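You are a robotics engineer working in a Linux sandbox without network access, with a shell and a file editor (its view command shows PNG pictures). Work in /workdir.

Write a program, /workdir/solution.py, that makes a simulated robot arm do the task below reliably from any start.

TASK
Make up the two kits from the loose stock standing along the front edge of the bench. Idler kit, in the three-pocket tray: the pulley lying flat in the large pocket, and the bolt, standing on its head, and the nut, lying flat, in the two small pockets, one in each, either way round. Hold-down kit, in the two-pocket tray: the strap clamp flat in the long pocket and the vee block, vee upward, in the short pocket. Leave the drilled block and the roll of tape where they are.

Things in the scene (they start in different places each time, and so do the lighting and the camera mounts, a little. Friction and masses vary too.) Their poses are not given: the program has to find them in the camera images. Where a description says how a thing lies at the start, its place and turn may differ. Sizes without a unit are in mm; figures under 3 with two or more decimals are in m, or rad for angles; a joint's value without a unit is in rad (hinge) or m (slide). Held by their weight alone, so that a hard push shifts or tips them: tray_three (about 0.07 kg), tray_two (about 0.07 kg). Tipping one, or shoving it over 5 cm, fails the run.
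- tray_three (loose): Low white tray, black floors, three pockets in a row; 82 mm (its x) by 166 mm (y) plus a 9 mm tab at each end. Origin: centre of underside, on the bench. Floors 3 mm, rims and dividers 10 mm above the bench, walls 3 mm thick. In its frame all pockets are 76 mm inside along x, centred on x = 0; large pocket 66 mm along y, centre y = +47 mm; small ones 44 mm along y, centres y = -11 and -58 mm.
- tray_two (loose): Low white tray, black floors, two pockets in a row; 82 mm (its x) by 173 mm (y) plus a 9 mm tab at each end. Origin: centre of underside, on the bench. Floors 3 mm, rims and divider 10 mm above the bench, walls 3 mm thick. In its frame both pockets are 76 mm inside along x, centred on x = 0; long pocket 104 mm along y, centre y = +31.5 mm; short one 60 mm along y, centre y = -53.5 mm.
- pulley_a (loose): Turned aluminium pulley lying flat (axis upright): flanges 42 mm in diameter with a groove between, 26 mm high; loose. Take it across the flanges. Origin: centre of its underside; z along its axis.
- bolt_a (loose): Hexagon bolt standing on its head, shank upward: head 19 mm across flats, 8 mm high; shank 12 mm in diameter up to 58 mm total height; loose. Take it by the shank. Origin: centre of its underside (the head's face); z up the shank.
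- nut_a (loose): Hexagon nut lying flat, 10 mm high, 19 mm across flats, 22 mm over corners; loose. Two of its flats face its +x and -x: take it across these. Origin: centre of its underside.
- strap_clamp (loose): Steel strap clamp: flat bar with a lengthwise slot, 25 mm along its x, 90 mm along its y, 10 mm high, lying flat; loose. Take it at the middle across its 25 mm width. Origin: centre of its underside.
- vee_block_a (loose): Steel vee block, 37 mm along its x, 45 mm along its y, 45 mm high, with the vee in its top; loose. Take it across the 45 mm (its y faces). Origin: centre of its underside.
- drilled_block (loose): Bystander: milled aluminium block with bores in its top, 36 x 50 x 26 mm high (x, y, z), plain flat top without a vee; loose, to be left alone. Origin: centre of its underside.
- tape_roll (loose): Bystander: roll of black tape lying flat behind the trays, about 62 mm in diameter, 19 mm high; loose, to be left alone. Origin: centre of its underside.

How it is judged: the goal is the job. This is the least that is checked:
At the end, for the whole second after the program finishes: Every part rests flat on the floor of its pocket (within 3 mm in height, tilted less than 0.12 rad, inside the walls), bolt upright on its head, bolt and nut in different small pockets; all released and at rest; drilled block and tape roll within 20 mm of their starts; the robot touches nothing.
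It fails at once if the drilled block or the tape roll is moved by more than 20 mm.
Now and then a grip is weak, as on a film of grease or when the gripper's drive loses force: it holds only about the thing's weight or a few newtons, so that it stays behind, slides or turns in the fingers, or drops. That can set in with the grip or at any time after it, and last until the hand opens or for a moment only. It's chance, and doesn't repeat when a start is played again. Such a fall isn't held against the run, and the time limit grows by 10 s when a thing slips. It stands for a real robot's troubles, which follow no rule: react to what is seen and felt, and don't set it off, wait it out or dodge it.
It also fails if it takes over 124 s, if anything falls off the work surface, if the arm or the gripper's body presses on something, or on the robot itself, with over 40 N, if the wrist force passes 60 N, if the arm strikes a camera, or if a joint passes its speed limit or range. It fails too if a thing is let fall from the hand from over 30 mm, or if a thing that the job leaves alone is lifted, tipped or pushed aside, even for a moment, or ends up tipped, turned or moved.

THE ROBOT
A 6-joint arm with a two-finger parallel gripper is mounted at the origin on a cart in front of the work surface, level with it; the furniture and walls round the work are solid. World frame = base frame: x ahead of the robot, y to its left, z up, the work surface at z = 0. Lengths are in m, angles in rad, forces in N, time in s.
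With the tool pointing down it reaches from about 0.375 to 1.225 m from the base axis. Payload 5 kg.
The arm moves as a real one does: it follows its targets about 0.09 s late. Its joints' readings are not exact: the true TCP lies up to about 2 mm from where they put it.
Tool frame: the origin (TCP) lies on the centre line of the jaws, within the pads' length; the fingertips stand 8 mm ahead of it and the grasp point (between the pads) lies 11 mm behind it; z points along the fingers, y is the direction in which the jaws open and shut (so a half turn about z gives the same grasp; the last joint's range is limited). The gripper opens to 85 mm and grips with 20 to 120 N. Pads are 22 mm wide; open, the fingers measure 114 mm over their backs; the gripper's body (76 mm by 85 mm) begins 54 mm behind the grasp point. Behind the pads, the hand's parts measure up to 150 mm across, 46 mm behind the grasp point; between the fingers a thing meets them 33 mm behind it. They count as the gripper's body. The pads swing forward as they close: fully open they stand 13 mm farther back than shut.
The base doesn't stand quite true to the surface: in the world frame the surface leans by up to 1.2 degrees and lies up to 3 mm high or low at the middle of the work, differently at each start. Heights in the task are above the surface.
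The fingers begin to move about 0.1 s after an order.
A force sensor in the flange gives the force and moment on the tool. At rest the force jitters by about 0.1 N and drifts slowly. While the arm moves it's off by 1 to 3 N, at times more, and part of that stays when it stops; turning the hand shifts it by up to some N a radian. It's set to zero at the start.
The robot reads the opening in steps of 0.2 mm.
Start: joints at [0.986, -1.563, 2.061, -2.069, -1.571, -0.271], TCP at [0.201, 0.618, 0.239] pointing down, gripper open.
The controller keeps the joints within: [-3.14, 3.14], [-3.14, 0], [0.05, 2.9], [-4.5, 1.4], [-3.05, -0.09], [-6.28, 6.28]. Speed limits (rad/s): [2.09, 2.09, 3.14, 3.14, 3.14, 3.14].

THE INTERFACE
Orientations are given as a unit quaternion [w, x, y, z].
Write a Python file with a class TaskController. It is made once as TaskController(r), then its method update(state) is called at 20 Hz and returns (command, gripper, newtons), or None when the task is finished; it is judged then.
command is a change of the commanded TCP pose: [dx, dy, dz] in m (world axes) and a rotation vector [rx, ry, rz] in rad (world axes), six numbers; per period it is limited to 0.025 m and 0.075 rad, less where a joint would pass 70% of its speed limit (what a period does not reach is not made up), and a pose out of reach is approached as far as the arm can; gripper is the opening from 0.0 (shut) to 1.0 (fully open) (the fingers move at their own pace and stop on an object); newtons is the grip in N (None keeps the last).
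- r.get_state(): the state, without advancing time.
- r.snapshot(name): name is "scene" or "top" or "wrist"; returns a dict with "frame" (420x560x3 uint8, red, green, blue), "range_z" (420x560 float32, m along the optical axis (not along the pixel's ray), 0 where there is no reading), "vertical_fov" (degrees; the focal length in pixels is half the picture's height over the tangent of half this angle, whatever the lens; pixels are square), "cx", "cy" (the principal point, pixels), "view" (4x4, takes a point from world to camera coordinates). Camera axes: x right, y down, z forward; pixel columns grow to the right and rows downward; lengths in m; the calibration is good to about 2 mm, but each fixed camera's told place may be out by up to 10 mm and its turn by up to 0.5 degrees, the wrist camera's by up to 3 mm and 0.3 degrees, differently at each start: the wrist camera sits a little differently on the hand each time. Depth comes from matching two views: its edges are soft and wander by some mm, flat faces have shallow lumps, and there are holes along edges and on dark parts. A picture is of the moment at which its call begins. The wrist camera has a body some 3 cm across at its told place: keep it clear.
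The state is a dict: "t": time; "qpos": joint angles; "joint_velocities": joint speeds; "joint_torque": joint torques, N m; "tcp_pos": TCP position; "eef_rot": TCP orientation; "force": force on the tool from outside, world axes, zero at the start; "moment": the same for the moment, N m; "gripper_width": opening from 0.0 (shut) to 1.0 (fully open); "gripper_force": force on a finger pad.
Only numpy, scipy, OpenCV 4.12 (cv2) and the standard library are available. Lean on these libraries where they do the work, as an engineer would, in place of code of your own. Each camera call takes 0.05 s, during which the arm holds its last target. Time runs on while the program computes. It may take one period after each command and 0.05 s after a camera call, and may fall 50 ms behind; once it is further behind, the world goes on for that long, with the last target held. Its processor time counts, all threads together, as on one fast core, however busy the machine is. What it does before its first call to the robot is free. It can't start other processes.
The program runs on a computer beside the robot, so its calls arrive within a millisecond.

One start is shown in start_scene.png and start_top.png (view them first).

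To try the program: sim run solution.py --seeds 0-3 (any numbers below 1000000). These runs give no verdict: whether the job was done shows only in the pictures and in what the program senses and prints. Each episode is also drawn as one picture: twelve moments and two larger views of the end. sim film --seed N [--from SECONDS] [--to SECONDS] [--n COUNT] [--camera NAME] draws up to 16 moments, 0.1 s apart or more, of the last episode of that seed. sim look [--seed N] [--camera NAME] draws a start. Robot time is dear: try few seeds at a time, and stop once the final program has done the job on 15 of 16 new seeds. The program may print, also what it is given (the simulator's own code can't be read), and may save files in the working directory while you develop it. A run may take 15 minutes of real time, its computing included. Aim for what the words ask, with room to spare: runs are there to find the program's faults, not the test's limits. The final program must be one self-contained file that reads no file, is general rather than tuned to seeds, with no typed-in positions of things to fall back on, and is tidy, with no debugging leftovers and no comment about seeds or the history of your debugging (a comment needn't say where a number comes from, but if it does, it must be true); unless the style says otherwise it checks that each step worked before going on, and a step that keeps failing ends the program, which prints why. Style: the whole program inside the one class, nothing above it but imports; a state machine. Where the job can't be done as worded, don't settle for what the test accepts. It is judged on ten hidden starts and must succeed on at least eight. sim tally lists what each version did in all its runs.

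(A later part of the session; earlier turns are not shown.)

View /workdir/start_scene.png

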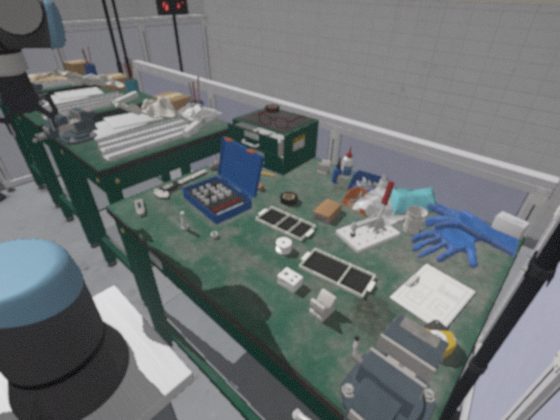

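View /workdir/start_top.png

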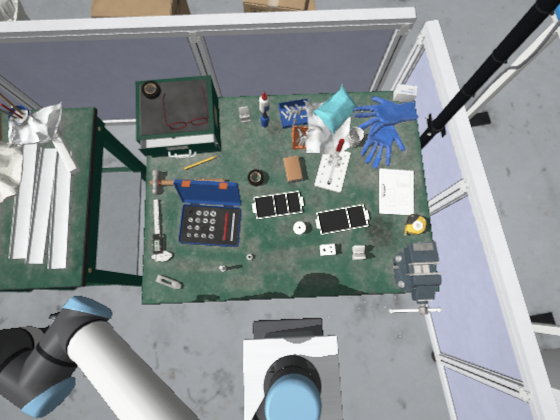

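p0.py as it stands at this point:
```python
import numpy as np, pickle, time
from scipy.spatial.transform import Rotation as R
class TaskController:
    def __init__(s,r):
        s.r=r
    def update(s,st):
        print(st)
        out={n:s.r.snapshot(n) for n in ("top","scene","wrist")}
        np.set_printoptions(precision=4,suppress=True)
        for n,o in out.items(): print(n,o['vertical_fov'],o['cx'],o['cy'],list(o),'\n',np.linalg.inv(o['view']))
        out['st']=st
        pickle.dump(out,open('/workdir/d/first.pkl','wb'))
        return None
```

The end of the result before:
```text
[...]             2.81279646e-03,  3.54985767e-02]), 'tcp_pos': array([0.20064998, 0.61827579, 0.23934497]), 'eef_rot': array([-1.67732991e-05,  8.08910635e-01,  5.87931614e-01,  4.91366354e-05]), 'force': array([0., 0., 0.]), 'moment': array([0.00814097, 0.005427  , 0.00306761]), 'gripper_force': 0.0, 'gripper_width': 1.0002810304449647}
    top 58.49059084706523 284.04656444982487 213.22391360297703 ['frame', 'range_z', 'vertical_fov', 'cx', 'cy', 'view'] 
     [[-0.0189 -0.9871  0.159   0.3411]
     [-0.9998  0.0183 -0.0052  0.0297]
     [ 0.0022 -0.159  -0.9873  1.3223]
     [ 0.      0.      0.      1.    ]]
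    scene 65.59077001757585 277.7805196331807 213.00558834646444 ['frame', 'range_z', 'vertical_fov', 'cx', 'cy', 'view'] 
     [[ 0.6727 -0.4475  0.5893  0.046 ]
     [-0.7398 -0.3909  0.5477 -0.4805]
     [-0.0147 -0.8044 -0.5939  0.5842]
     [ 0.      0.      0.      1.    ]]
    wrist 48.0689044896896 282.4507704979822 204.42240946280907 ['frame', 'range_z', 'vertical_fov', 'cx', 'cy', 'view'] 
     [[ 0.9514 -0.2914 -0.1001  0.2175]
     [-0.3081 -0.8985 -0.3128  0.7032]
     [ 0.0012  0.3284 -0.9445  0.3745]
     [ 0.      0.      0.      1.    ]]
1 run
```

```bash
cd /workdir; cat > a0.py <<'E'
import pickle,numpy as np,cv2
from scipy.spatial.transform import Rotation as R
np.set_printoptions(precision=4,suppress=True)
o=pickle.load(open('d/first.pkl','rb'))
st=o['st'];q=st['eef_rot'];T=np.eye(4);T[:3,:3]=R.from_quat(q,scalar_first=True).as_matrix();T[:3,3]=st['tcp_pos']
print(T);print(np.linalg.inv(T)@np.linalg.inv(o['wrist']['view']))
def cloud(s):
    f=210/np.tan(np.radians(s['vertical_fov'])/2);v,u=np.mgrid[:420,:560];z=s['range_z']
    P=np.stack([(u-s['cx'])/f*z,(v-s['cy'])/f*z,z],-1);C=np.linalg.inv(s['view'])
    return P@C[:3,:3].T+C[:3,3]
def ortho(s,z=0,res=.001):
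    f=210/np.tan(np.radians(s['vertical_fov'])/2)
    x,y=np.meshgrid(np.arange(1.2,.3,-res),np.arange(.7,-.7,-res),indexing='ij')
    P=np.stack([x,y,x*0+z],-1)@s['view'][:3,:3].T+s['view'][:3,3]
    u=(P[...,0]/P[...,2]*f+s['cx']).astype('f');v=(P[...,1]/P[...,2]*f+s['cy']).astype('f')
    Z=cloud(s)[...,2];Z[s['range_z']==0]=-1
    return cv2.remap(s['frame'][...,::-1].copy(),u,v,1),cv2.remap(Z.astype('f'),u,v,0)
a,Z=ortho(o['top'])
b=cv2.applyColorMap(np.clip((Z+.02)/.1*255,0,255).astype('u1'),cv2.COLORMAP_TURBO)
for im in (a,b):
  for k in range(0,14): cv2.putText(im,f'{.7-k*.1:.1f}',(k*100,12),0,.4,(0,255,255));cv2.line(im,(k*100,0),(k*100,900),(0,255,255),1)
  for k in range(0,9): cv2.putText(im,f'{1.2-k*.1:.1f}',(0,k*100+25),0,.4,(0,255,255));cv2.line(im,(0,k*100),(1400,k*100),(0,255,255),1)
cv2.imwrite('m.png',np.vstack([a,b]))
E
python3 a0.py
```

View /workdir/m.png

```text
[[ 0.3087  0.9512  0.0001  0.2006]
 [ 0.9512 -0.3087  0.0001  0.6183]
 [ 0.0001  0.     -1.      0.2393]
 [ 0.      0.      0.      1.    ]]
[[ 0.0006 -0.9445 -0.3285  0.086 ]
 [ 1.      0.0002  0.0013 -0.0102]
 [-0.0012 -0.3285  0.9445 -0.1351]
 [ 0.      0.      0.      1.    ]]
```

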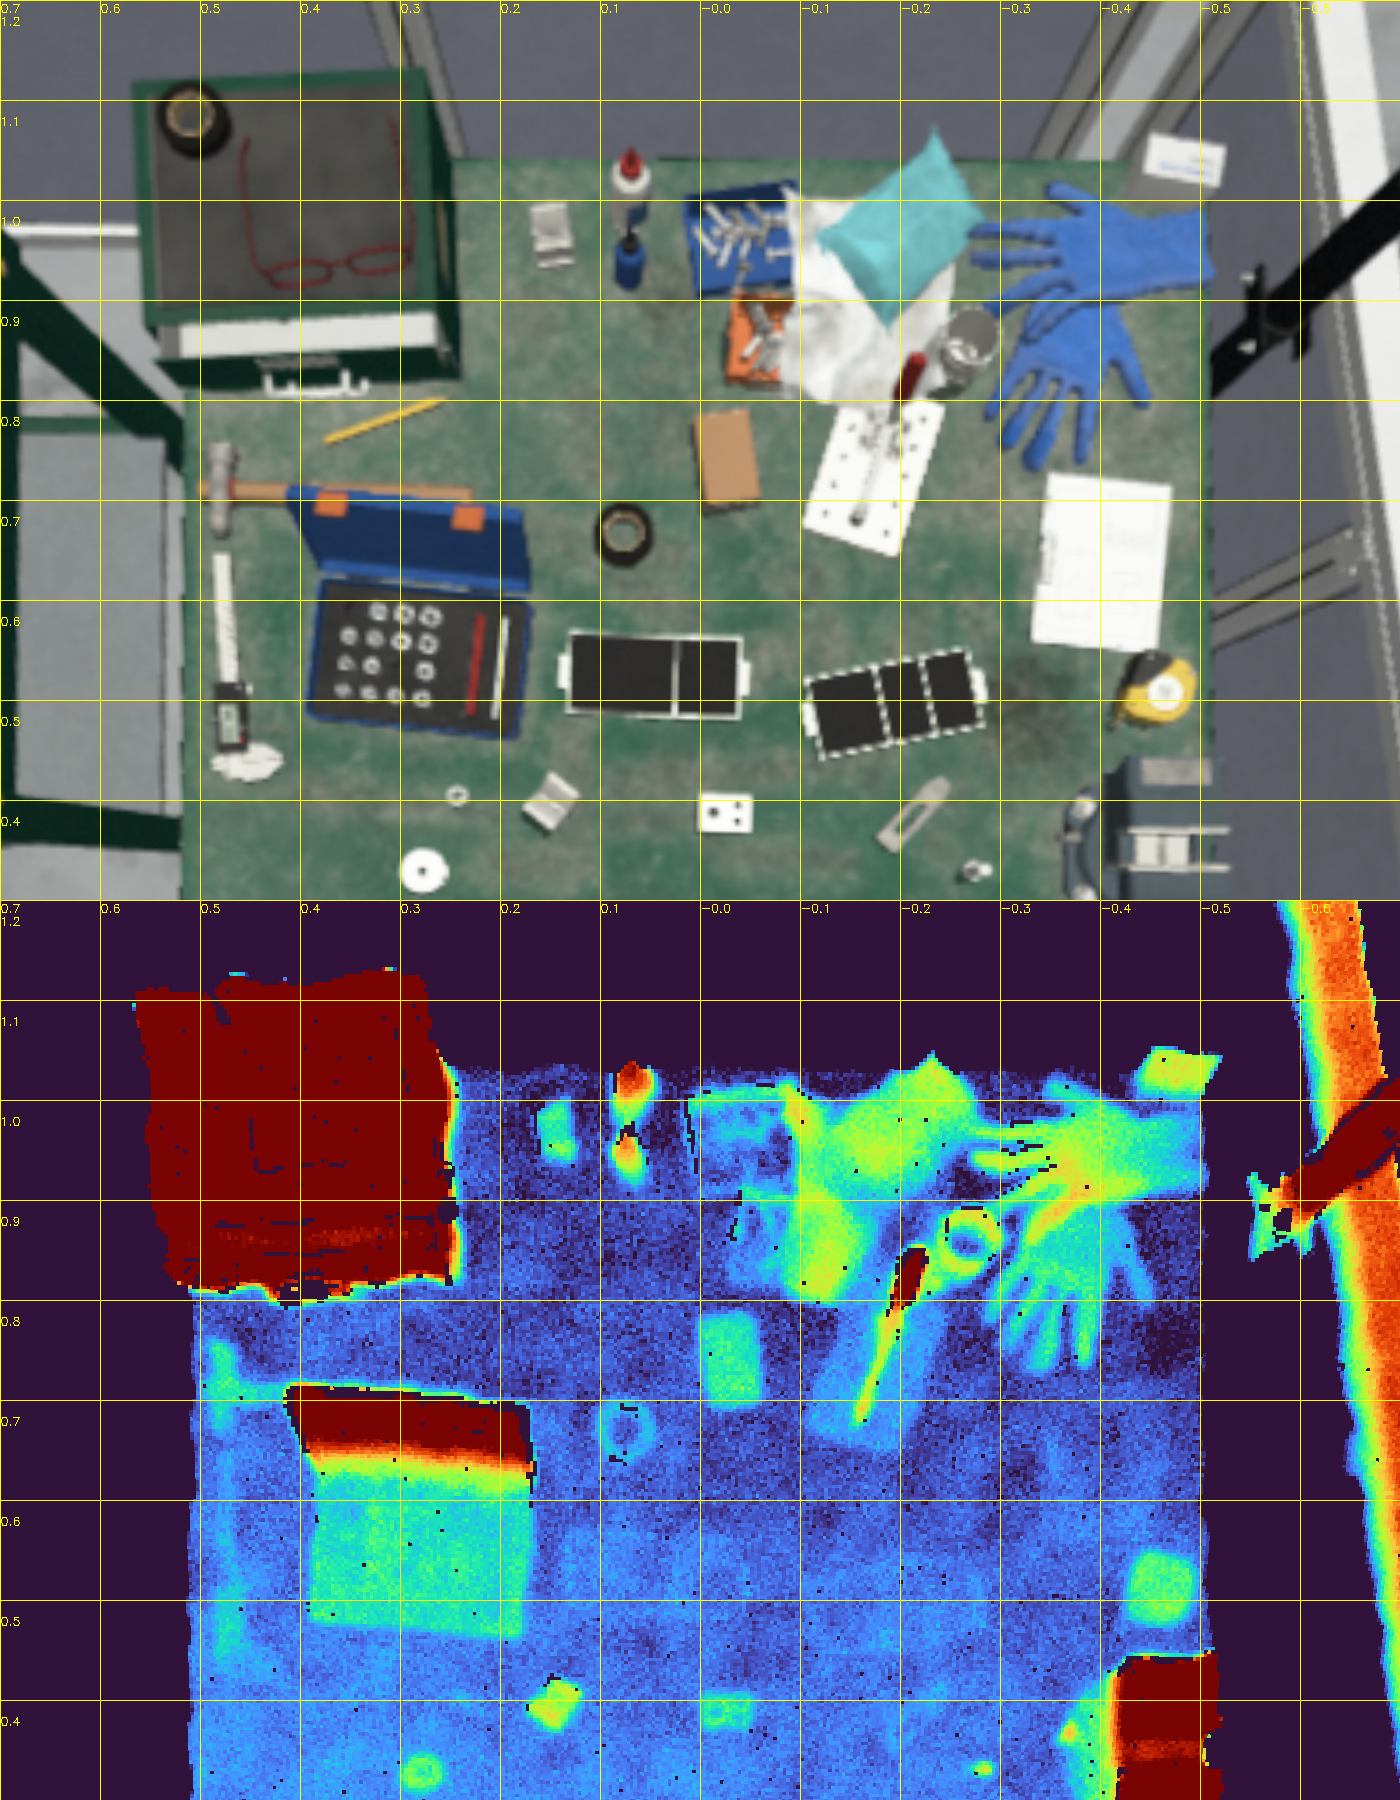

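```bash
cd /workdir; cat > p1.py <<'E'
import numpy as np, pickle, time
from scipy.spatial.transform import Rotation as R
def down(yaw): return R.from_euler('z',yaw)*R.from_euler('x',np.pi)
class TaskController:
    def __init__(s,r):
        s.r=r; s.g=s.run(); s.grip=1.; s.out=[]; s.log=[]
    def update(s,st):
        s.st=st; s.log.append(st)
        return next(s.g,None)
    def move(s,p,yaw,v=.35,settle=6):
        p=np.array(p);p0=s.p.copy();r0=s.R;rv=(down(yaw)*r0.inv()).as_rotvec()
        T=max(1.5*np.linalg.norm(p-p0)/v,1.5*np.linalg.norm(rv)/1.2,.3);n=int(T*20)+1
        a0=0
        for i in range(1,n+1):
            u=i/n;a=u*u*(3-2*u)
            yield np.r_[(p-p0)*(a-a0),rv*(a-a0)],s.grip,40
            a0=a
        s.p=p;s.R=down(yaw)
        for i in range(settle): yield np.zeros(6),s.grip,40
        print(round(s.st['t'],2),'err',np.round((s.st['tcp_pos']-p)*1e3,2),s.st['force'].round(2),s.st['qpos'].round(2))
    def snap(s,n='wrist'):
        o=s.r.snapshot(n);o['st']=s.r.get_state();s.out.append(o)
    def run(s):
        s.p=s.st['tcp_pos'].copy();s.R=R.from_quat(s.st['eef_rot'],scalar_first=True)
        s.snap('top')
        for y in (.27,.03,-.21):
            yield from s.move([.58,y,.32],0); s.snap()
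        for y in (-.25,-.08,.09,.26):
            yield from s.move([.46,y,.2],0); s.snap()
        pickle.dump((s.out,s.log),open(f'/workdir/d/s{time.time():.0f}_{np.random.randint(999)}.pkl','wb'))
E
sim run p1.py --seeds 1-3; ls d
```

```text
seed 1: ran (11.15 s)
  peaks (forces smoothed over 0.04 s; joint_speed as a share of its limit): {'wrist_N': 2.04, 'joint_speed': 0.35}
  printed:
    2.6 err [ 0.01 -0.01 -0.01] [-5.98  1.01 -0.55] [ 0.16 -1.64  1.98 -1.91 -1.57  0.16]
    4.0 err [ 0.   -0.04 -0.  ] [-5.95  1.24 -0.24] [-0.25 -1.75  2.07 -1.9  -1.57 -0.25]
    5.4 err [-0.01 -0.04 -0.02] [-5.59  0.91  0.36] [-0.63 -1.68  2.02 -1.91 -1.57 -0.63]
    6.5 err [-0.03 -0.01 -0.02] [-5.72  0.4   0.09] [-0.84 -1.75  2.31 -2.13 -1.57 -0.84]
    7.6 err [0.   0.04 0.01] [-6.18  0.2  -0.05] [-0.55 -1.87  2.39 -2.09 -1.57 -0.55]
    8.7 err [-0.01  0.05 -0.  ] [-6.01 -0.05  0.28] [-0.19 -1.87  2.39 -2.09 -1.57 -0.19]
    9.8 err [-0.01  0.04 -0.01] [-5.88 -0.04  0.69] [ 0.18 -1.74  2.3  -2.13 -1.57  0.18]
seed 2: ran (11.15 s)
  peaks (forces smoothed over 0.04 s; joint_speed as a share of its limit): {'wrist_N': 2.05, 'joint_speed': 0.35}
  printed:
    2.6 err [ 0.02 -0.01 -0.  ] [-1.76 -1.34 -0.25] [ 0.16 -1.64  1.98 -1.91 -1.57  0.16]
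    4.0 err [ 0.01 -0.04  0.  ] [-1.85 -0.58  0.67] [-0.25 -1.75  2.07 -1.9  -1.57 -0.25]
    5.4 err [-0.   -0.04 -0.01] [-2.41 -1.01  0.41] [-0.63 -1.68  2.02 -1.91 -1.57 -0.63]
    6.5 err [-0.03 -0.01 -0.02] [-1.83 -1.8  -0.37] [-0.84 -1.75  2.31 -2.13 -1.57 -0.84]
    7.6 err [0.01 0.05 0.01] [-2.08 -1.4   0.04] [-0.55 -1.87  2.39 -2.09 -1.57 -0.55]
    8.7 err [-0.01  0.05 -0.01] [-2.15 -2.09 -0.24] [-0.19 -1.87  2.39 -2.09 -1.57 -0.19]
    9.8 err [-0.01  0.04 -0.01] [-1.57 -1.34  0.48] [ 0.18 -1.74  2.3  -2.13 -1.57  0.18]
seed 3: ran (11.15 s)
  peaks (forces smoothed over 0.04 s; joint_speed as a share of its limit): {'wrist_N': 2.08, 'joint_speed': 0.35}
  printed:
    2.6 err [ 0.02 -0.02 -0.  ] [ 0.12 -2.16 -1.36] [ 0.16 -1.64  1.98 -1.91 -1.57  0.16]
    4.0 err [ 0.01 -0.04 -0.  ] [ 0.09 -1.19 -0.7 ] [-0.25 -1.75  2.07 -1.9  -1.57 -0.25]
    5.4 err [-0.01 -0.03 -0.02] [ 0.15 -1.23 -1.1 ] [-0.63 -1.68  2.02 -1.91 -1.57 -0.63]
    6.5 err [-0.02 -0.01 -0.02] [ 0.54 -1.51 -0.37] [-0.84 -1.75  2.31 -2.13 -1.57 -0.84]
    7.6 err [0.01 0.04 0.01] [-0.08 -2.61 -0.92] [-0.55 -1.87  2.39 -2.09 -1.57 -0.55]
    8.7 err [-0.01  0.05 -0.  ] [ 0.18 -1.96 -1.38] [-0.19 -1.87  2.39 -2.09 -1.57 -0.19]
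    9.8 err [-0.02  0.04 -0.02] [ 0.19 -2.35 -0.76] [ 0.18 -1.74  2.3  -2.13 -1.57  0.18]
seed 1 drawn, picture: /workdir/pics/film_4_1.png
seed 2 drawn, picture: /workdir/pics/film_4_2.png
seed 3 drawn, picture: /workdir/pics/film_4_3.png
3 run
first.pkl
s1799216715_887.pkl
s1799216716_875.pkl
s1799216717_140.pkl
```

```bash
cd /workdir; cat > lib.py <<'E'
import pickle,numpy as np,cv2,glob
from scipy.spatial.transform import Rotation as R
np.set_printoptions(precision=4,suppress=True,linewidth=150)
def cloud(s):
    f=210/np.tan(np.radians(s['vertical_fov'])/2);v,u=np.mgrid[:420,:560];z=s['range_z']
    P=np.stack([(u-s['cx'])/f*z,(v-s['cy'])/f*z,z],-1);C=np.linalg.inv(s['view'])
    return P@C[:3,:3].T+C[:3,3]
def col(Z,lo=-.01,hi=.06): return cv2.applyColorMap(np.clip((Z-lo)/(hi-lo)*255,0,255).astype('u1'),cv2.COLORMAP_TURBO)
def pair(s):
    b=col(cloud(s)[...,2]);b[s['range_z']==0]=255
    return np.vstack([s['frame'][...,::-1],b])
E
python3 -c "
from lib import *
o,log=pickle.load(open(sorted(glob.glob('d/s*'))[0],'rb'))
cv2.imwrite('m.png',np.vstack([np.hstack([pair(s) for s in o[1:4]]),np.hstack([pair(s) for s in (o[4],o[6],o[7])])]))
"
```

View /workdir/m.png

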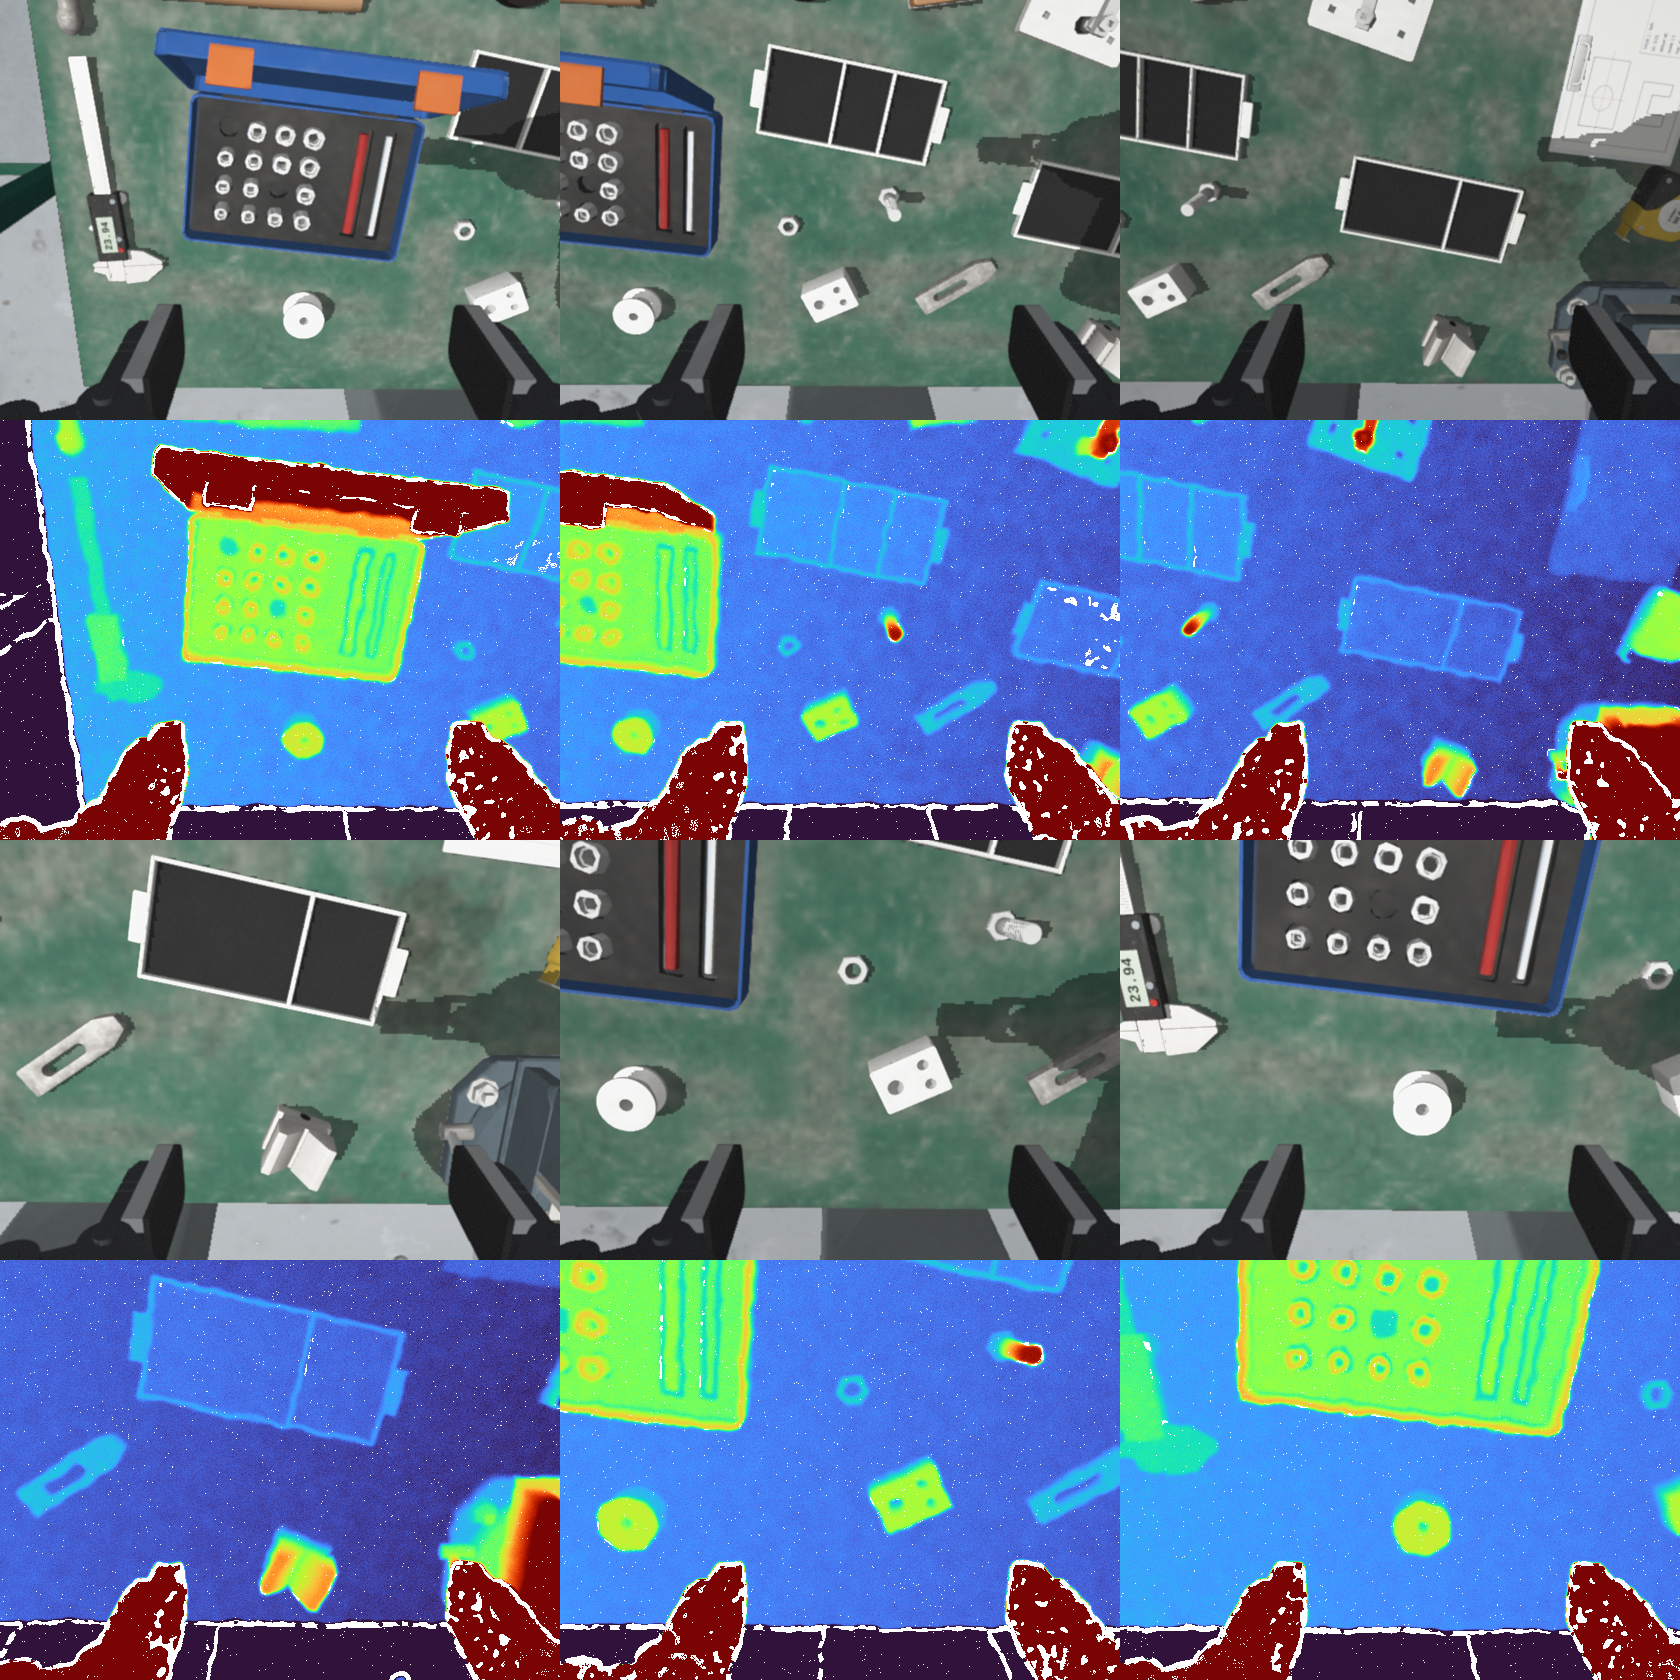

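```bash
cd /workdir; cat > a1.py <<'E'
from lib import *
def plane(P):
    m=(P[:,0]>.3)&(P[:,0]<.7)&(abs(P[:,1])<.45)&(abs(P[:,2])<.02);Q=P[m]
    A=np.c_[Q[:,:2],np.ones(len(Q))];k=np.ones(len(Q),bool)
    for t in (.006,.004,.002,.0015,.0015):
        c=np.linalg.lstsq(A[k],Q[k,2],rcond=None)[0];k=abs(A@c-Q[:,2])<t
    return c,np.std((A@c-Q[:,2])[k])
rows=[]
for fn in sorted(glob.glob('d/s*')):
    o,log=pickle.load(open(fn,'rb'))
    H=np.full((450,1000),-1.,'f');C=np.zeros((450,1000,3),'u1')
    for s in o[1:]:
        P=cloud(s);ok=s['range_z']>.17;P=P[ok];c,sd=plane(P);print(c,sd,c@[.45,0,1])
        h=P[:,2]-P[:,:2]@c[:2]-c[2]
        i=((.7-P[:,0])*1000).astype(int);j=((.5-P[:,1])*1000).astype(int);m=(i>=0)&(i<450)&(j>=0)&(j<1000)
        np.maximum.at(H,(i[m],j[m]),h[m])
    print('max',H.max(), H[:,870:].max())
    rows.append(col(H))
cv2.imwrite('m.png',np.vstack(rows))
o,log=pickle.load(open(sorted(glob.glob('d/s*'))[0],'rb'))
z=lambda im:cv2.resize(im,(500,500),interpolation=cv2.INTER_CUBIC)
ims=[]
for k,u,v in((4,300,305),(4,75,215),(6,290,130),(6,450,90),(7,300,265),(3,330,345)):
    p=pair(o[k]);ims.append(np.vstack([z(p[v-60:v+60,u-60:u+60]),z(p[420+v-60:420+v+60,u-60:u+60])]))
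cv2.imwrite('m2.png',cv2.resize(np.hstack(ims),None,fx=.65,fy=.65))
s=o[4];st=s['st'];Rm=R.from_quat(st['eef_rot'],scalar_first=True).as_matrix()
P=(cloud(s)[(s['range_z']>0)&(s['range_z']<.17)]-st['tcp_pos'])@Rm*1000
for sg in(1,-1):
  for z0 in range(0,-50,-4):
    m=(P[:,1]*sg>0)&(P[:,2]<z0)&(P[:,2]>z0-4)
    if m.sum()>5: print(z0,m.sum(),np.percentile(P[m,0],[2,98]),np.percentile(P[m,1],[2,50,98]))
E
python3 a1.py
```

View /workdir/m.png

View /workdir/m2.png

```text
[ 0.0008  0.0119 -0.0003] 0.0007207168372745313 6.468739290026306e-05
[ 0.0017  0.0125 -0.0014] 0.0007277466410216548 -0.0005865642216733418
[ 0.0031  0.0122 -0.0024] 0.0007288651066820563 -0.0009693910288346142
[ 0.0036  0.0131 -0.0027] 0.0006740639582978763 -0.001094487230027873
[ 0.0024  0.0124 -0.0021] 0.0006714191831950554 -0.0010672382676127485
[ 0.0009  0.0126 -0.0013] 0.0006630047314391135 -0.0009096547481876046
[ 0.0005  0.0118 -0.0006] 0.0006606284140982703 -0.0004086457553753213
max 0.32324988 0.21452202
[ 0.0154  0.0081 -0.0075] 0.0007234225537408613 -0.0005289665764665425
[ 0.0162  0.009  -0.0075] 0.0007260943885760097 -0.0001672709075608318
[ 0.0176  0.0087 -0.0073] 0.0007316602829457868 0.000617258026886172
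[ 0.0172  0.0094 -0.0081] 0.000673099829761633 -0.00035147349281069735
[ 0.0161  0.0091 -0.0082] 0.0006691396874599185 -0.0010161278440286364
[ 0.0155  0.009  -0.0086] 0.0006646136407032277 -0.0016148296770525433
[ 0.0149  0.0083 -0.0086] 0.0006640927829743419 -0.0019209976770874293
max 0.31795597 0.154945
[-0.0207  0.0006  0.0143] 0.0007298849867149851 0.004975952585887365
[-0.0206  0.0014  0.0145] 0.0007246602732284726 0.005208769041094172
[-0.0188  0.0017  0.0143] 0.0007266548527690153 0.005865273797345439
[-0.0181  0.0024  0.0134] 0.0006675024616318695 0.005250106247750394
[-0.0083  0.0026  0.0092] 0.0008248196508960687 0.00544351484892487
[-0.0116  0.0008  0.01  ] 0.0007790757235966077 0.004742028144683803
[-0.0204  0.0004  0.0132] 0.0006627682753350886 0.003974975021658434
max 0.31541896 0.20382267
0 55 [-31.0808   5.861 ] [45.0495 46.8121 62.9835]
-4 94 [-29.9234   8.3985] [43.6934 44.9481 59.8467]
-8 317 [-14.7831  10.2507] [43.2373 43.9011 61.9037]
-12 486 [-15.3852  10.4558] [43.1558 43.9147 57.9259]
-16 638 [-13.0452  10.1161] [43.1758 43.9837 57.6727]
-20 621 [-12.5691  10.5334] [43.1834 44.0803 58.1177]
-24 597 [-11.3293  10.7856] [42.9632 44.2083 58.3438]
-28 809 [-10.434   10.6942] [42.7689 43.8846 57.3009]
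-32 816 [-9.3222 10.3665] [43.0151 43.9105 56.6567]
-36 723 [-6.5073 10.5285] [42.9886 44.023  55.9962]
-40 1033 [-2.4406 10.582 ] [42.8374 44.9112 51.9842]
-44 380 [ 0.8059 11.8061] [43.7737 47.1395 52.8835]
-48 467 [ 5.8458 12.9053] [42.6402 47.5582 51.4897]
0 43 [-37.8763   4.7211] [-93.9111 -46.5097 -42.8566]
-4 63 [-32.9252   7.6224] [-78.3342 -43.9181 -41.9722]
-8 159 [-28.9557   9.4398] [-86.3877 -42.858  -41.513 ]
-12 341 [-22.1393  10.0578] [-61.6543 -42.7639 -41.3647]
-16 454 [-20.7672  10.4416] [-76.2816 -44.0936 -41.3739]
-20 535 [-16.7583  10.6257] [-59.6792 -44.5363 -41.3142]
-24 569 [-14.2268  10.7963] [-65.7859 -44.9716 -41.3334]
-28 694 [-9.9403 10.5444] [-60.3672 -44.5455 -41.2925]
-32 597 [-7.0628 10.5683] [-73.038  -45.5024 -41.5348]
-36 607 [-5.1226 10.4773] [-68.8916 -44.3714 -41.6462]
-40 743 [-1.1085 10.5627] [-66.4252 -44.0134 -41.7766]
-44 410 [ 2.0526 11.8735] [-72.3335 -48.0882 -41.434 ]
-48 1099 [ 5.2308 12.863 ] [-68.62   -50.6804 -41.2386]
```

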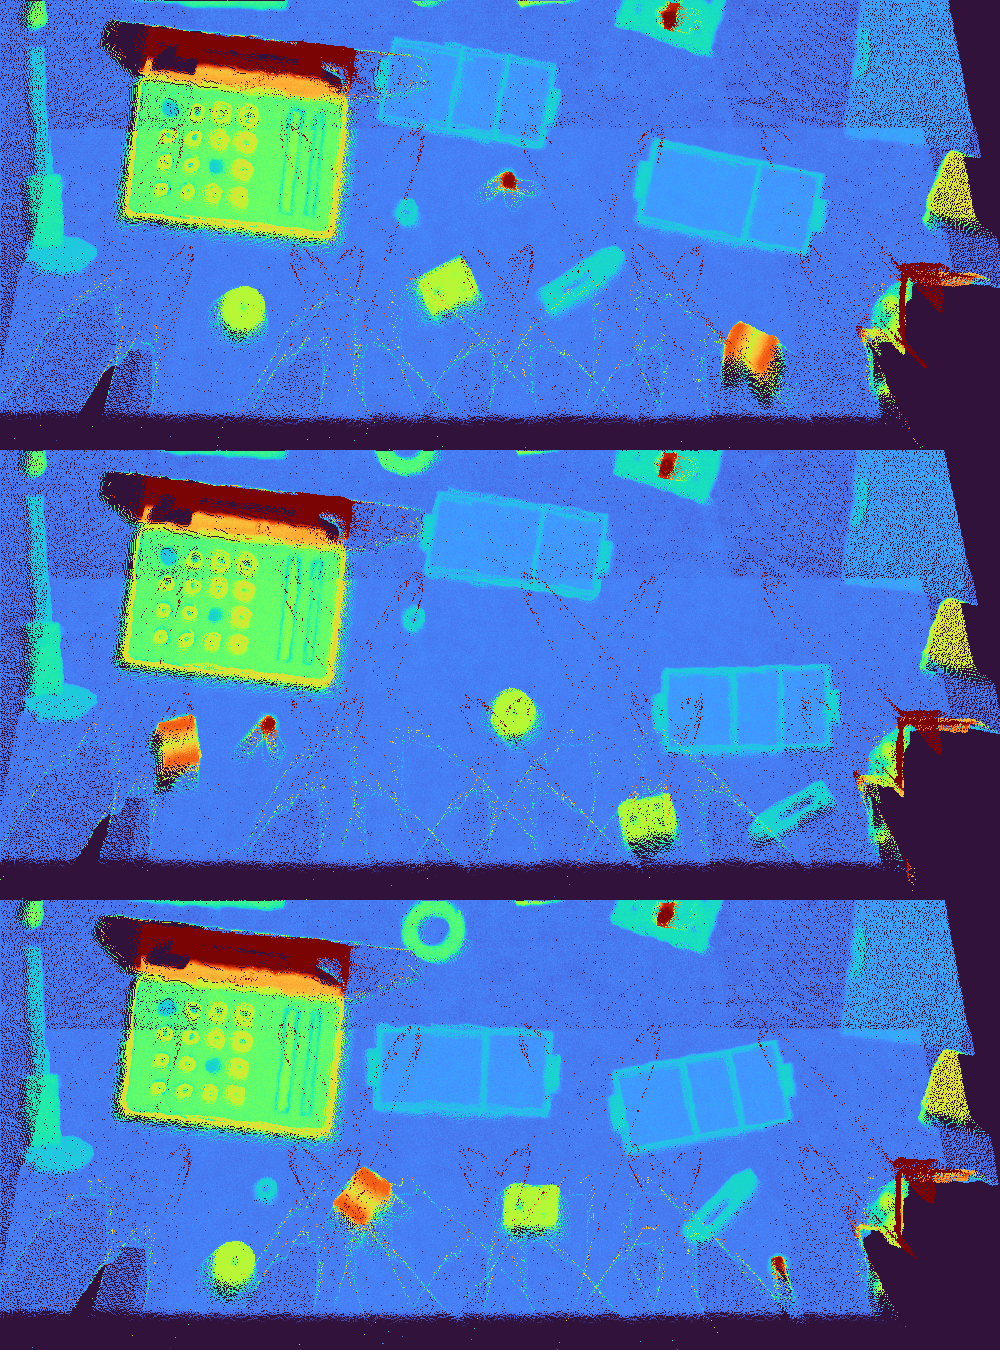

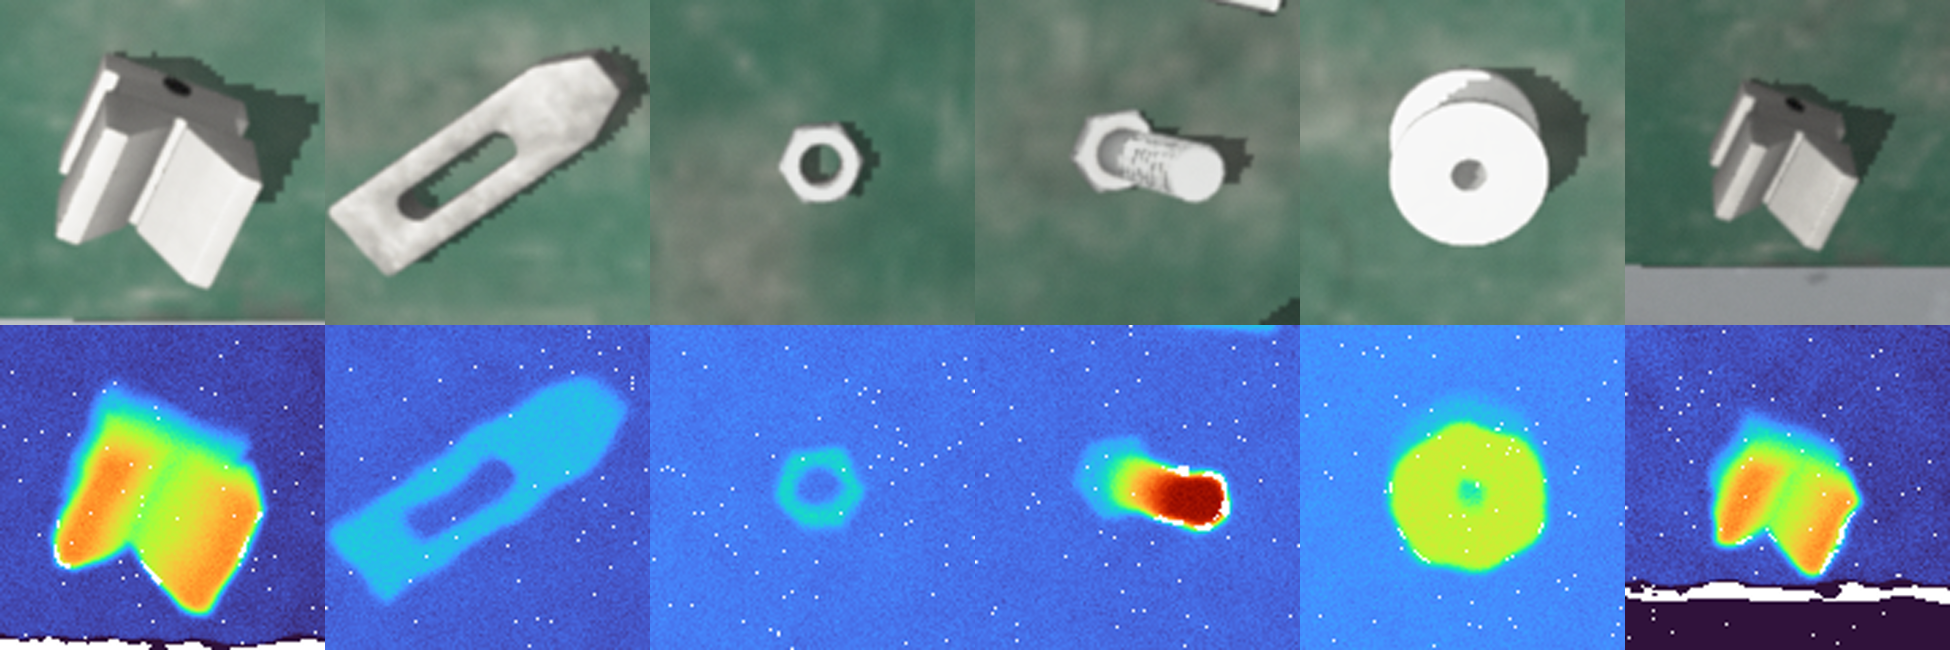

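```bash
cd /workdir; python3 - <<'E'
s=open('p1.py').read()
s=s[:s.index("        s.snap('top')")]+'''
        yield from s.move([.5,.1,.3],1.)
        yield from s.move([.37,-.115,.15],1.57); s.snap()
        for g in (0,.25,.5,.75,1.):
            s.grip=g
            w=[]
            for i in range(22):
                w.append(round(s.st['gripper_width'],2)); yield np.zeros(6),g,40
            print(w)
            s.snap()
            yield from s.move([.37,-.115,.019-.013*g*g],1.57)
            f0=s.st['force'][2];tr=[]
            while s.st['force'][2]-f0<4 and s.p[2]>-.005:
                s.p[2]-=.0005
                yield np.r_[0,0,-.0005,0,0,0],g,40
                tr.append((round(s.st['tcp_pos'][2]*1e3,2),round(s.st['force'][2]-f0,1)))
            for i in range(5):
                yield np.zeros(6),g,40
                tr.append((round(s.st['tcp_pos'][2]*1e3,2),round(s.st['force'][2]-f0,1)))
            print(g,s.st['gripper_width'],s.p[2],[(float(a),float(b)) for a,b in tr[-10:]])
            yield from s.move([.37,-.115,.04],1.57,settle=1)
        pickle.dump((s.out,s.log),open('/workdir/d/touch.pkl','wb'))
'''
open('p2.py','w').write(s)
E
sim run p2.py --seeds 1
python3 -c "
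from lib import *
o,log=pickle.load(open('d/touch.pkl','rb'))
for s in o:
  P=cloud(s)[s['range_z']>0];m=np.hypot(P[:,0]-.37,P[:,1]+.115)<.03;print(np.median(P[m,2]))
cv2.imwrite('m.png',np.hstack([pair(s) for s in o[2:5]]))
"
```

View /workdir/m.png

```text
seed 1: stopped at 7.50 s: the force at the wrist passed 60 N (7.5 s)
  peaks (forces smoothed over 0.04 s; joint_speed as a share of its limit): {'wrist_N': 65.14, 'joint_speed': 0.44}
  printed:
    2.9 err [ 0.01 -0.01 -0.  ] [-1.4   0.28 -0.48] [-0.15 -1.87  2.2  -1.9  -1.57 -1.15]
    4.5 err [-0.01 -0.02 -0.01] [0.95 2.03 0.13] [-0.77 -2.    2.57 -2.14 -1.57 -2.34]
    [1.0, 1.0, 1.0, 0.93, 0.86, 0.78, 0.69, 0.6, 0.51, 0.42, 0.33, 0.24, 0.14, 0.06, 0.0, 0.0, 0.0, 0.0, 0.0, 0.0, 0.0, 0.0]
    6.6 err [-0.04  0.02 -0.07] [2.01 1.91 0.15] [-0.77 -1.68  2.71 -2.6  -1.57 -2.34]
seed 1 drawn, picture: /workdir/pics/film_5_1.png
1 run
Traceback (most recent call last):
  File "<string>", line 3, in <module>
    o,log=pickle.load(open('d/touch.pkl','rb'))
                      ~~~~^^^^^^^^^^^^^^^^^^^^
FileNotFoundError: [Errno 2] No such file or directory: 'd/touch.pkl'
```

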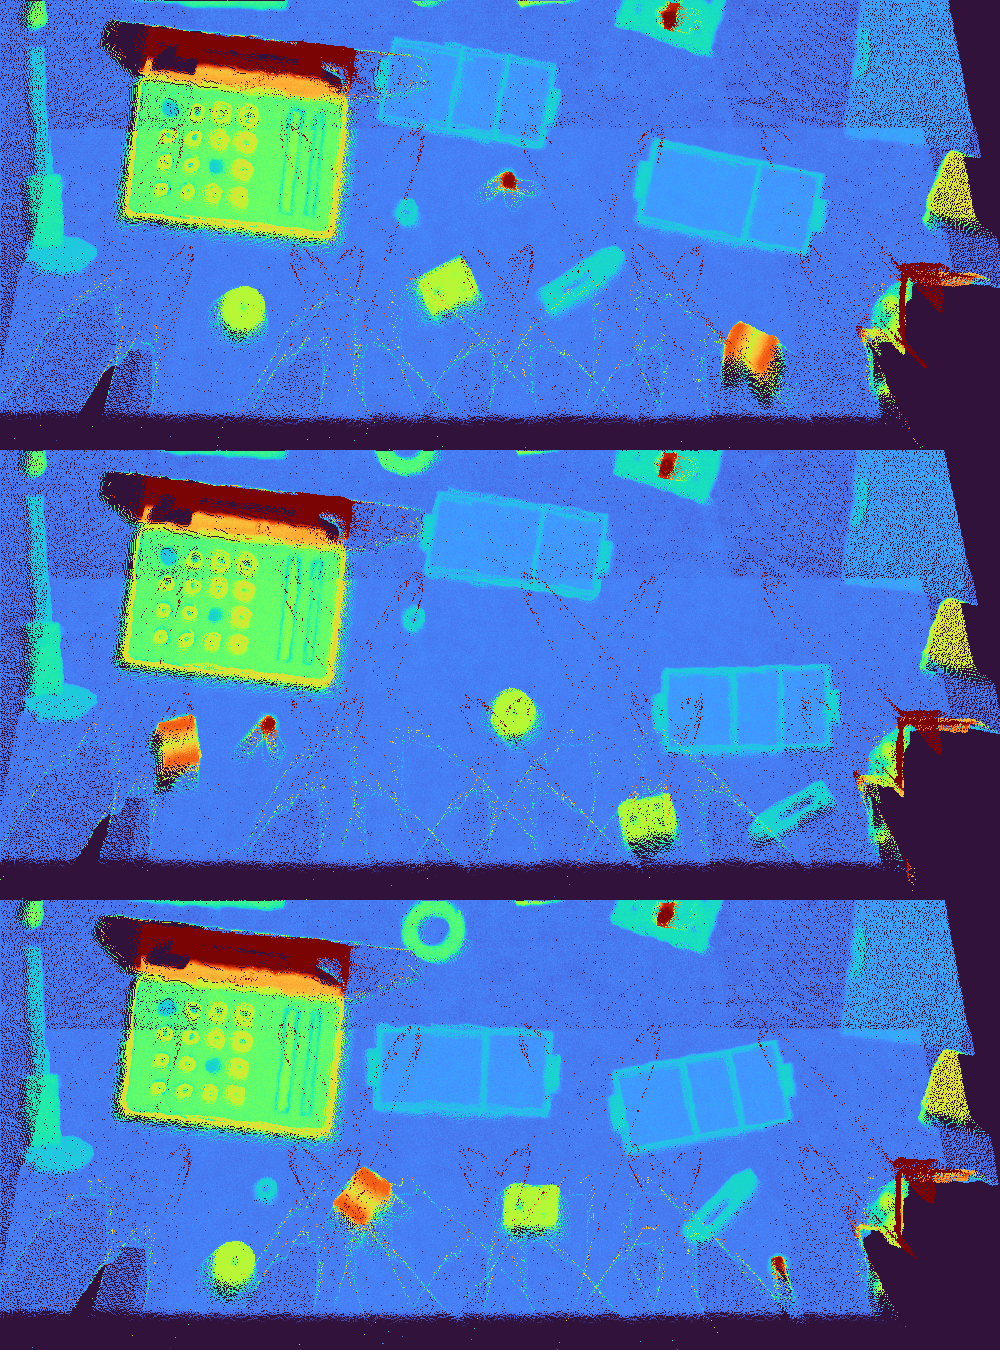

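```bash
cd /workdir; python3 - <<'E'
s=open('p2.py').read()
s=s.replace(".019-.013*g*g",".016-.012*g*g").replace("-f0<4","-f0<2.5").replace(".0005",".00015")
s=s.replace("""            for i in range(5):
                yield np.zeros(6),g,40""","""            for i in range(5):
                d=.0004*(i==0); s.p[2]+=d
                yield np.r_[0,0,d,0,0,0],g,40""").replace("(0,.25,.5,.75,1.)","(0,.25,.5,.75)").replace("range(22)","range(15)")
open('p2.py','w').write(s)
E
sim run p2.py --seeds 1
python3 -c "
from lib import *
o,log=pickle.load(open('d/touch.pkl','rb'))
for s in o:
  P=cloud(s)[s['range_z']>0];m=(np.hypot(P[:,0]-.37,P[:,1]+.115)<.03)&(P[:,2]<.012);print(np.median(P[m,2]))
cv2.imwrite('m.png',np.hstack([pair(s) for s in o[1:4]]))
"
```

View /workdir/m.png

```text
seed 1: ran (19.45 s)
  peaks (forces smoothed over 0.04 s; joint_speed as a share of its limit): {'wrist_N': 14.65, 'joint_speed': 0.44}
  printed:
    2.9 err [ 0.01 -0.01 -0.  ] [-1.4   0.28 -0.48] [-0.15 -1.87  2.2  -1.9  -1.57 -1.15]
    4.5 err [-0.01 -0.02 -0.01] [0.95 2.03 0.13] [-0.77 -2.    2.57 -2.14 -1.57 -2.34]
    [1.0, 1.0, 1.0, 0.93, 0.86, 0.78, 0.69, 0.6, 0.51, 0.42, 0.33, 0.24, 0.14, 0.06, 0.0]
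    6.25 err [-0.04  0.03 -0.07] [0.91 1.94 0.43] [-0.77 -1.67  2.71 -2.61 -1.57 -2.34]
    0 0.0 0.011749999999999974 [(12.2, 0.1), (12.05, 0.0), (11.9, 0.1), (11.75, 0.6), (11.62, 7.9), (11.55, 17.9), (11.65, 5.2), (11.73, 0.6), (11.75, 0.6), (11.76, 0.4)]
    8.45 err [ 0.2  -0.16 -1.53] [1.84 1.76 0.44] [-0.77 -1.74  2.69 -2.52 -1.57 -2.34]
    [0.0, 0.0, 0.0, 0.07, 0.16, 0.24, 0.25, 0.25, 0.25, 0.25, 0.25, 0.25, 0.25, 0.25, 0.25]
    9.9 err [-0.02  0.01 -0.03] [0.75 1.58 0.63] [-0.77 -1.67  2.71 -2.62 -1.57 -2.34]
    0.25 0.24918032786885244 0.012049999999999979 [(12.5, 0.0), (12.35, -0.2), (12.2, -0.4), (12.05, -0.4), (11.91, 3.3), (11.84, 11.8), (11.93, 2.4), (12.02, -0.6), (12.05, -0.9), (12.06, -0.9)]
    11.75 err [ 0.2  -0.15 -1.52] [1.46 1.89 0.77] [-0.77 -1.74  2.69 -2.52 -1.57 -2.34]
    [0.25, 0.25, 0.25, 0.32, 0.41, 0.49, 0.5, 0.5, 0.5, 0.5, 0.5, 0.5, 0.5, 0.5, 0.5]
    13.2 err [-0.02  0.02 -0.03] [1.04 0.85 0.82] [-0.77 -1.66  2.72 -2.63 -1.57 -2.34]
    0.5 0.5001405152224824 0.010249999999999983 [(10.7, -0.5), (10.55, -0.5), (10.4, -0.5), (10.25, -0.4), (10.11, 5.1), (10.04, 13.8), (10.14, 3.5), (10.22, -0.5), (10.25, -0.6), (10.26, -0.9)]
    14.9 err [ 0.22 -0.17 -1.61] [1.21 1.61 1.  ] [-0.77 -1.74  2.69 -2.52 -1.57 -2.34]
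    [0.5, 0.5, 0.5, 0.57, 0.65, 0.74, 0.75, 0.75, 0.75, 0.75, 0.75, 0.75, 0.75, 0.75, 0.75]
    16.35 err [-0.03  0.02 -0.04] [1.05 1.42 0.32] [-0.77 -1.65  2.72 -2.64 -1.57 -2.34]
    0.75 0.749320843091335 0.006199999999999993 [(6.65, 0.2), (6.5, -0.4), (6.35, 0.0), (6.2, 0.3), (6.06, 6.0), (5.99, 15.2), (6.09, 4.8), (6.17, 0.0), (6.2, -0.2), (6.21, 0.1)]
    18.15 err [ 0.25 -0.19 -1.84] [1.69 1.61 1.41] [-0.77 -1.74  2.69 -2.52 -1.57 -2.34]
seed 1 drawn, picture: /workdir/pics/film_6_1.png
1 run
0.005372055002847542
0.005334505573488302
0.0049740799370347755
0.004934638210370268
0.004944633561815376
```

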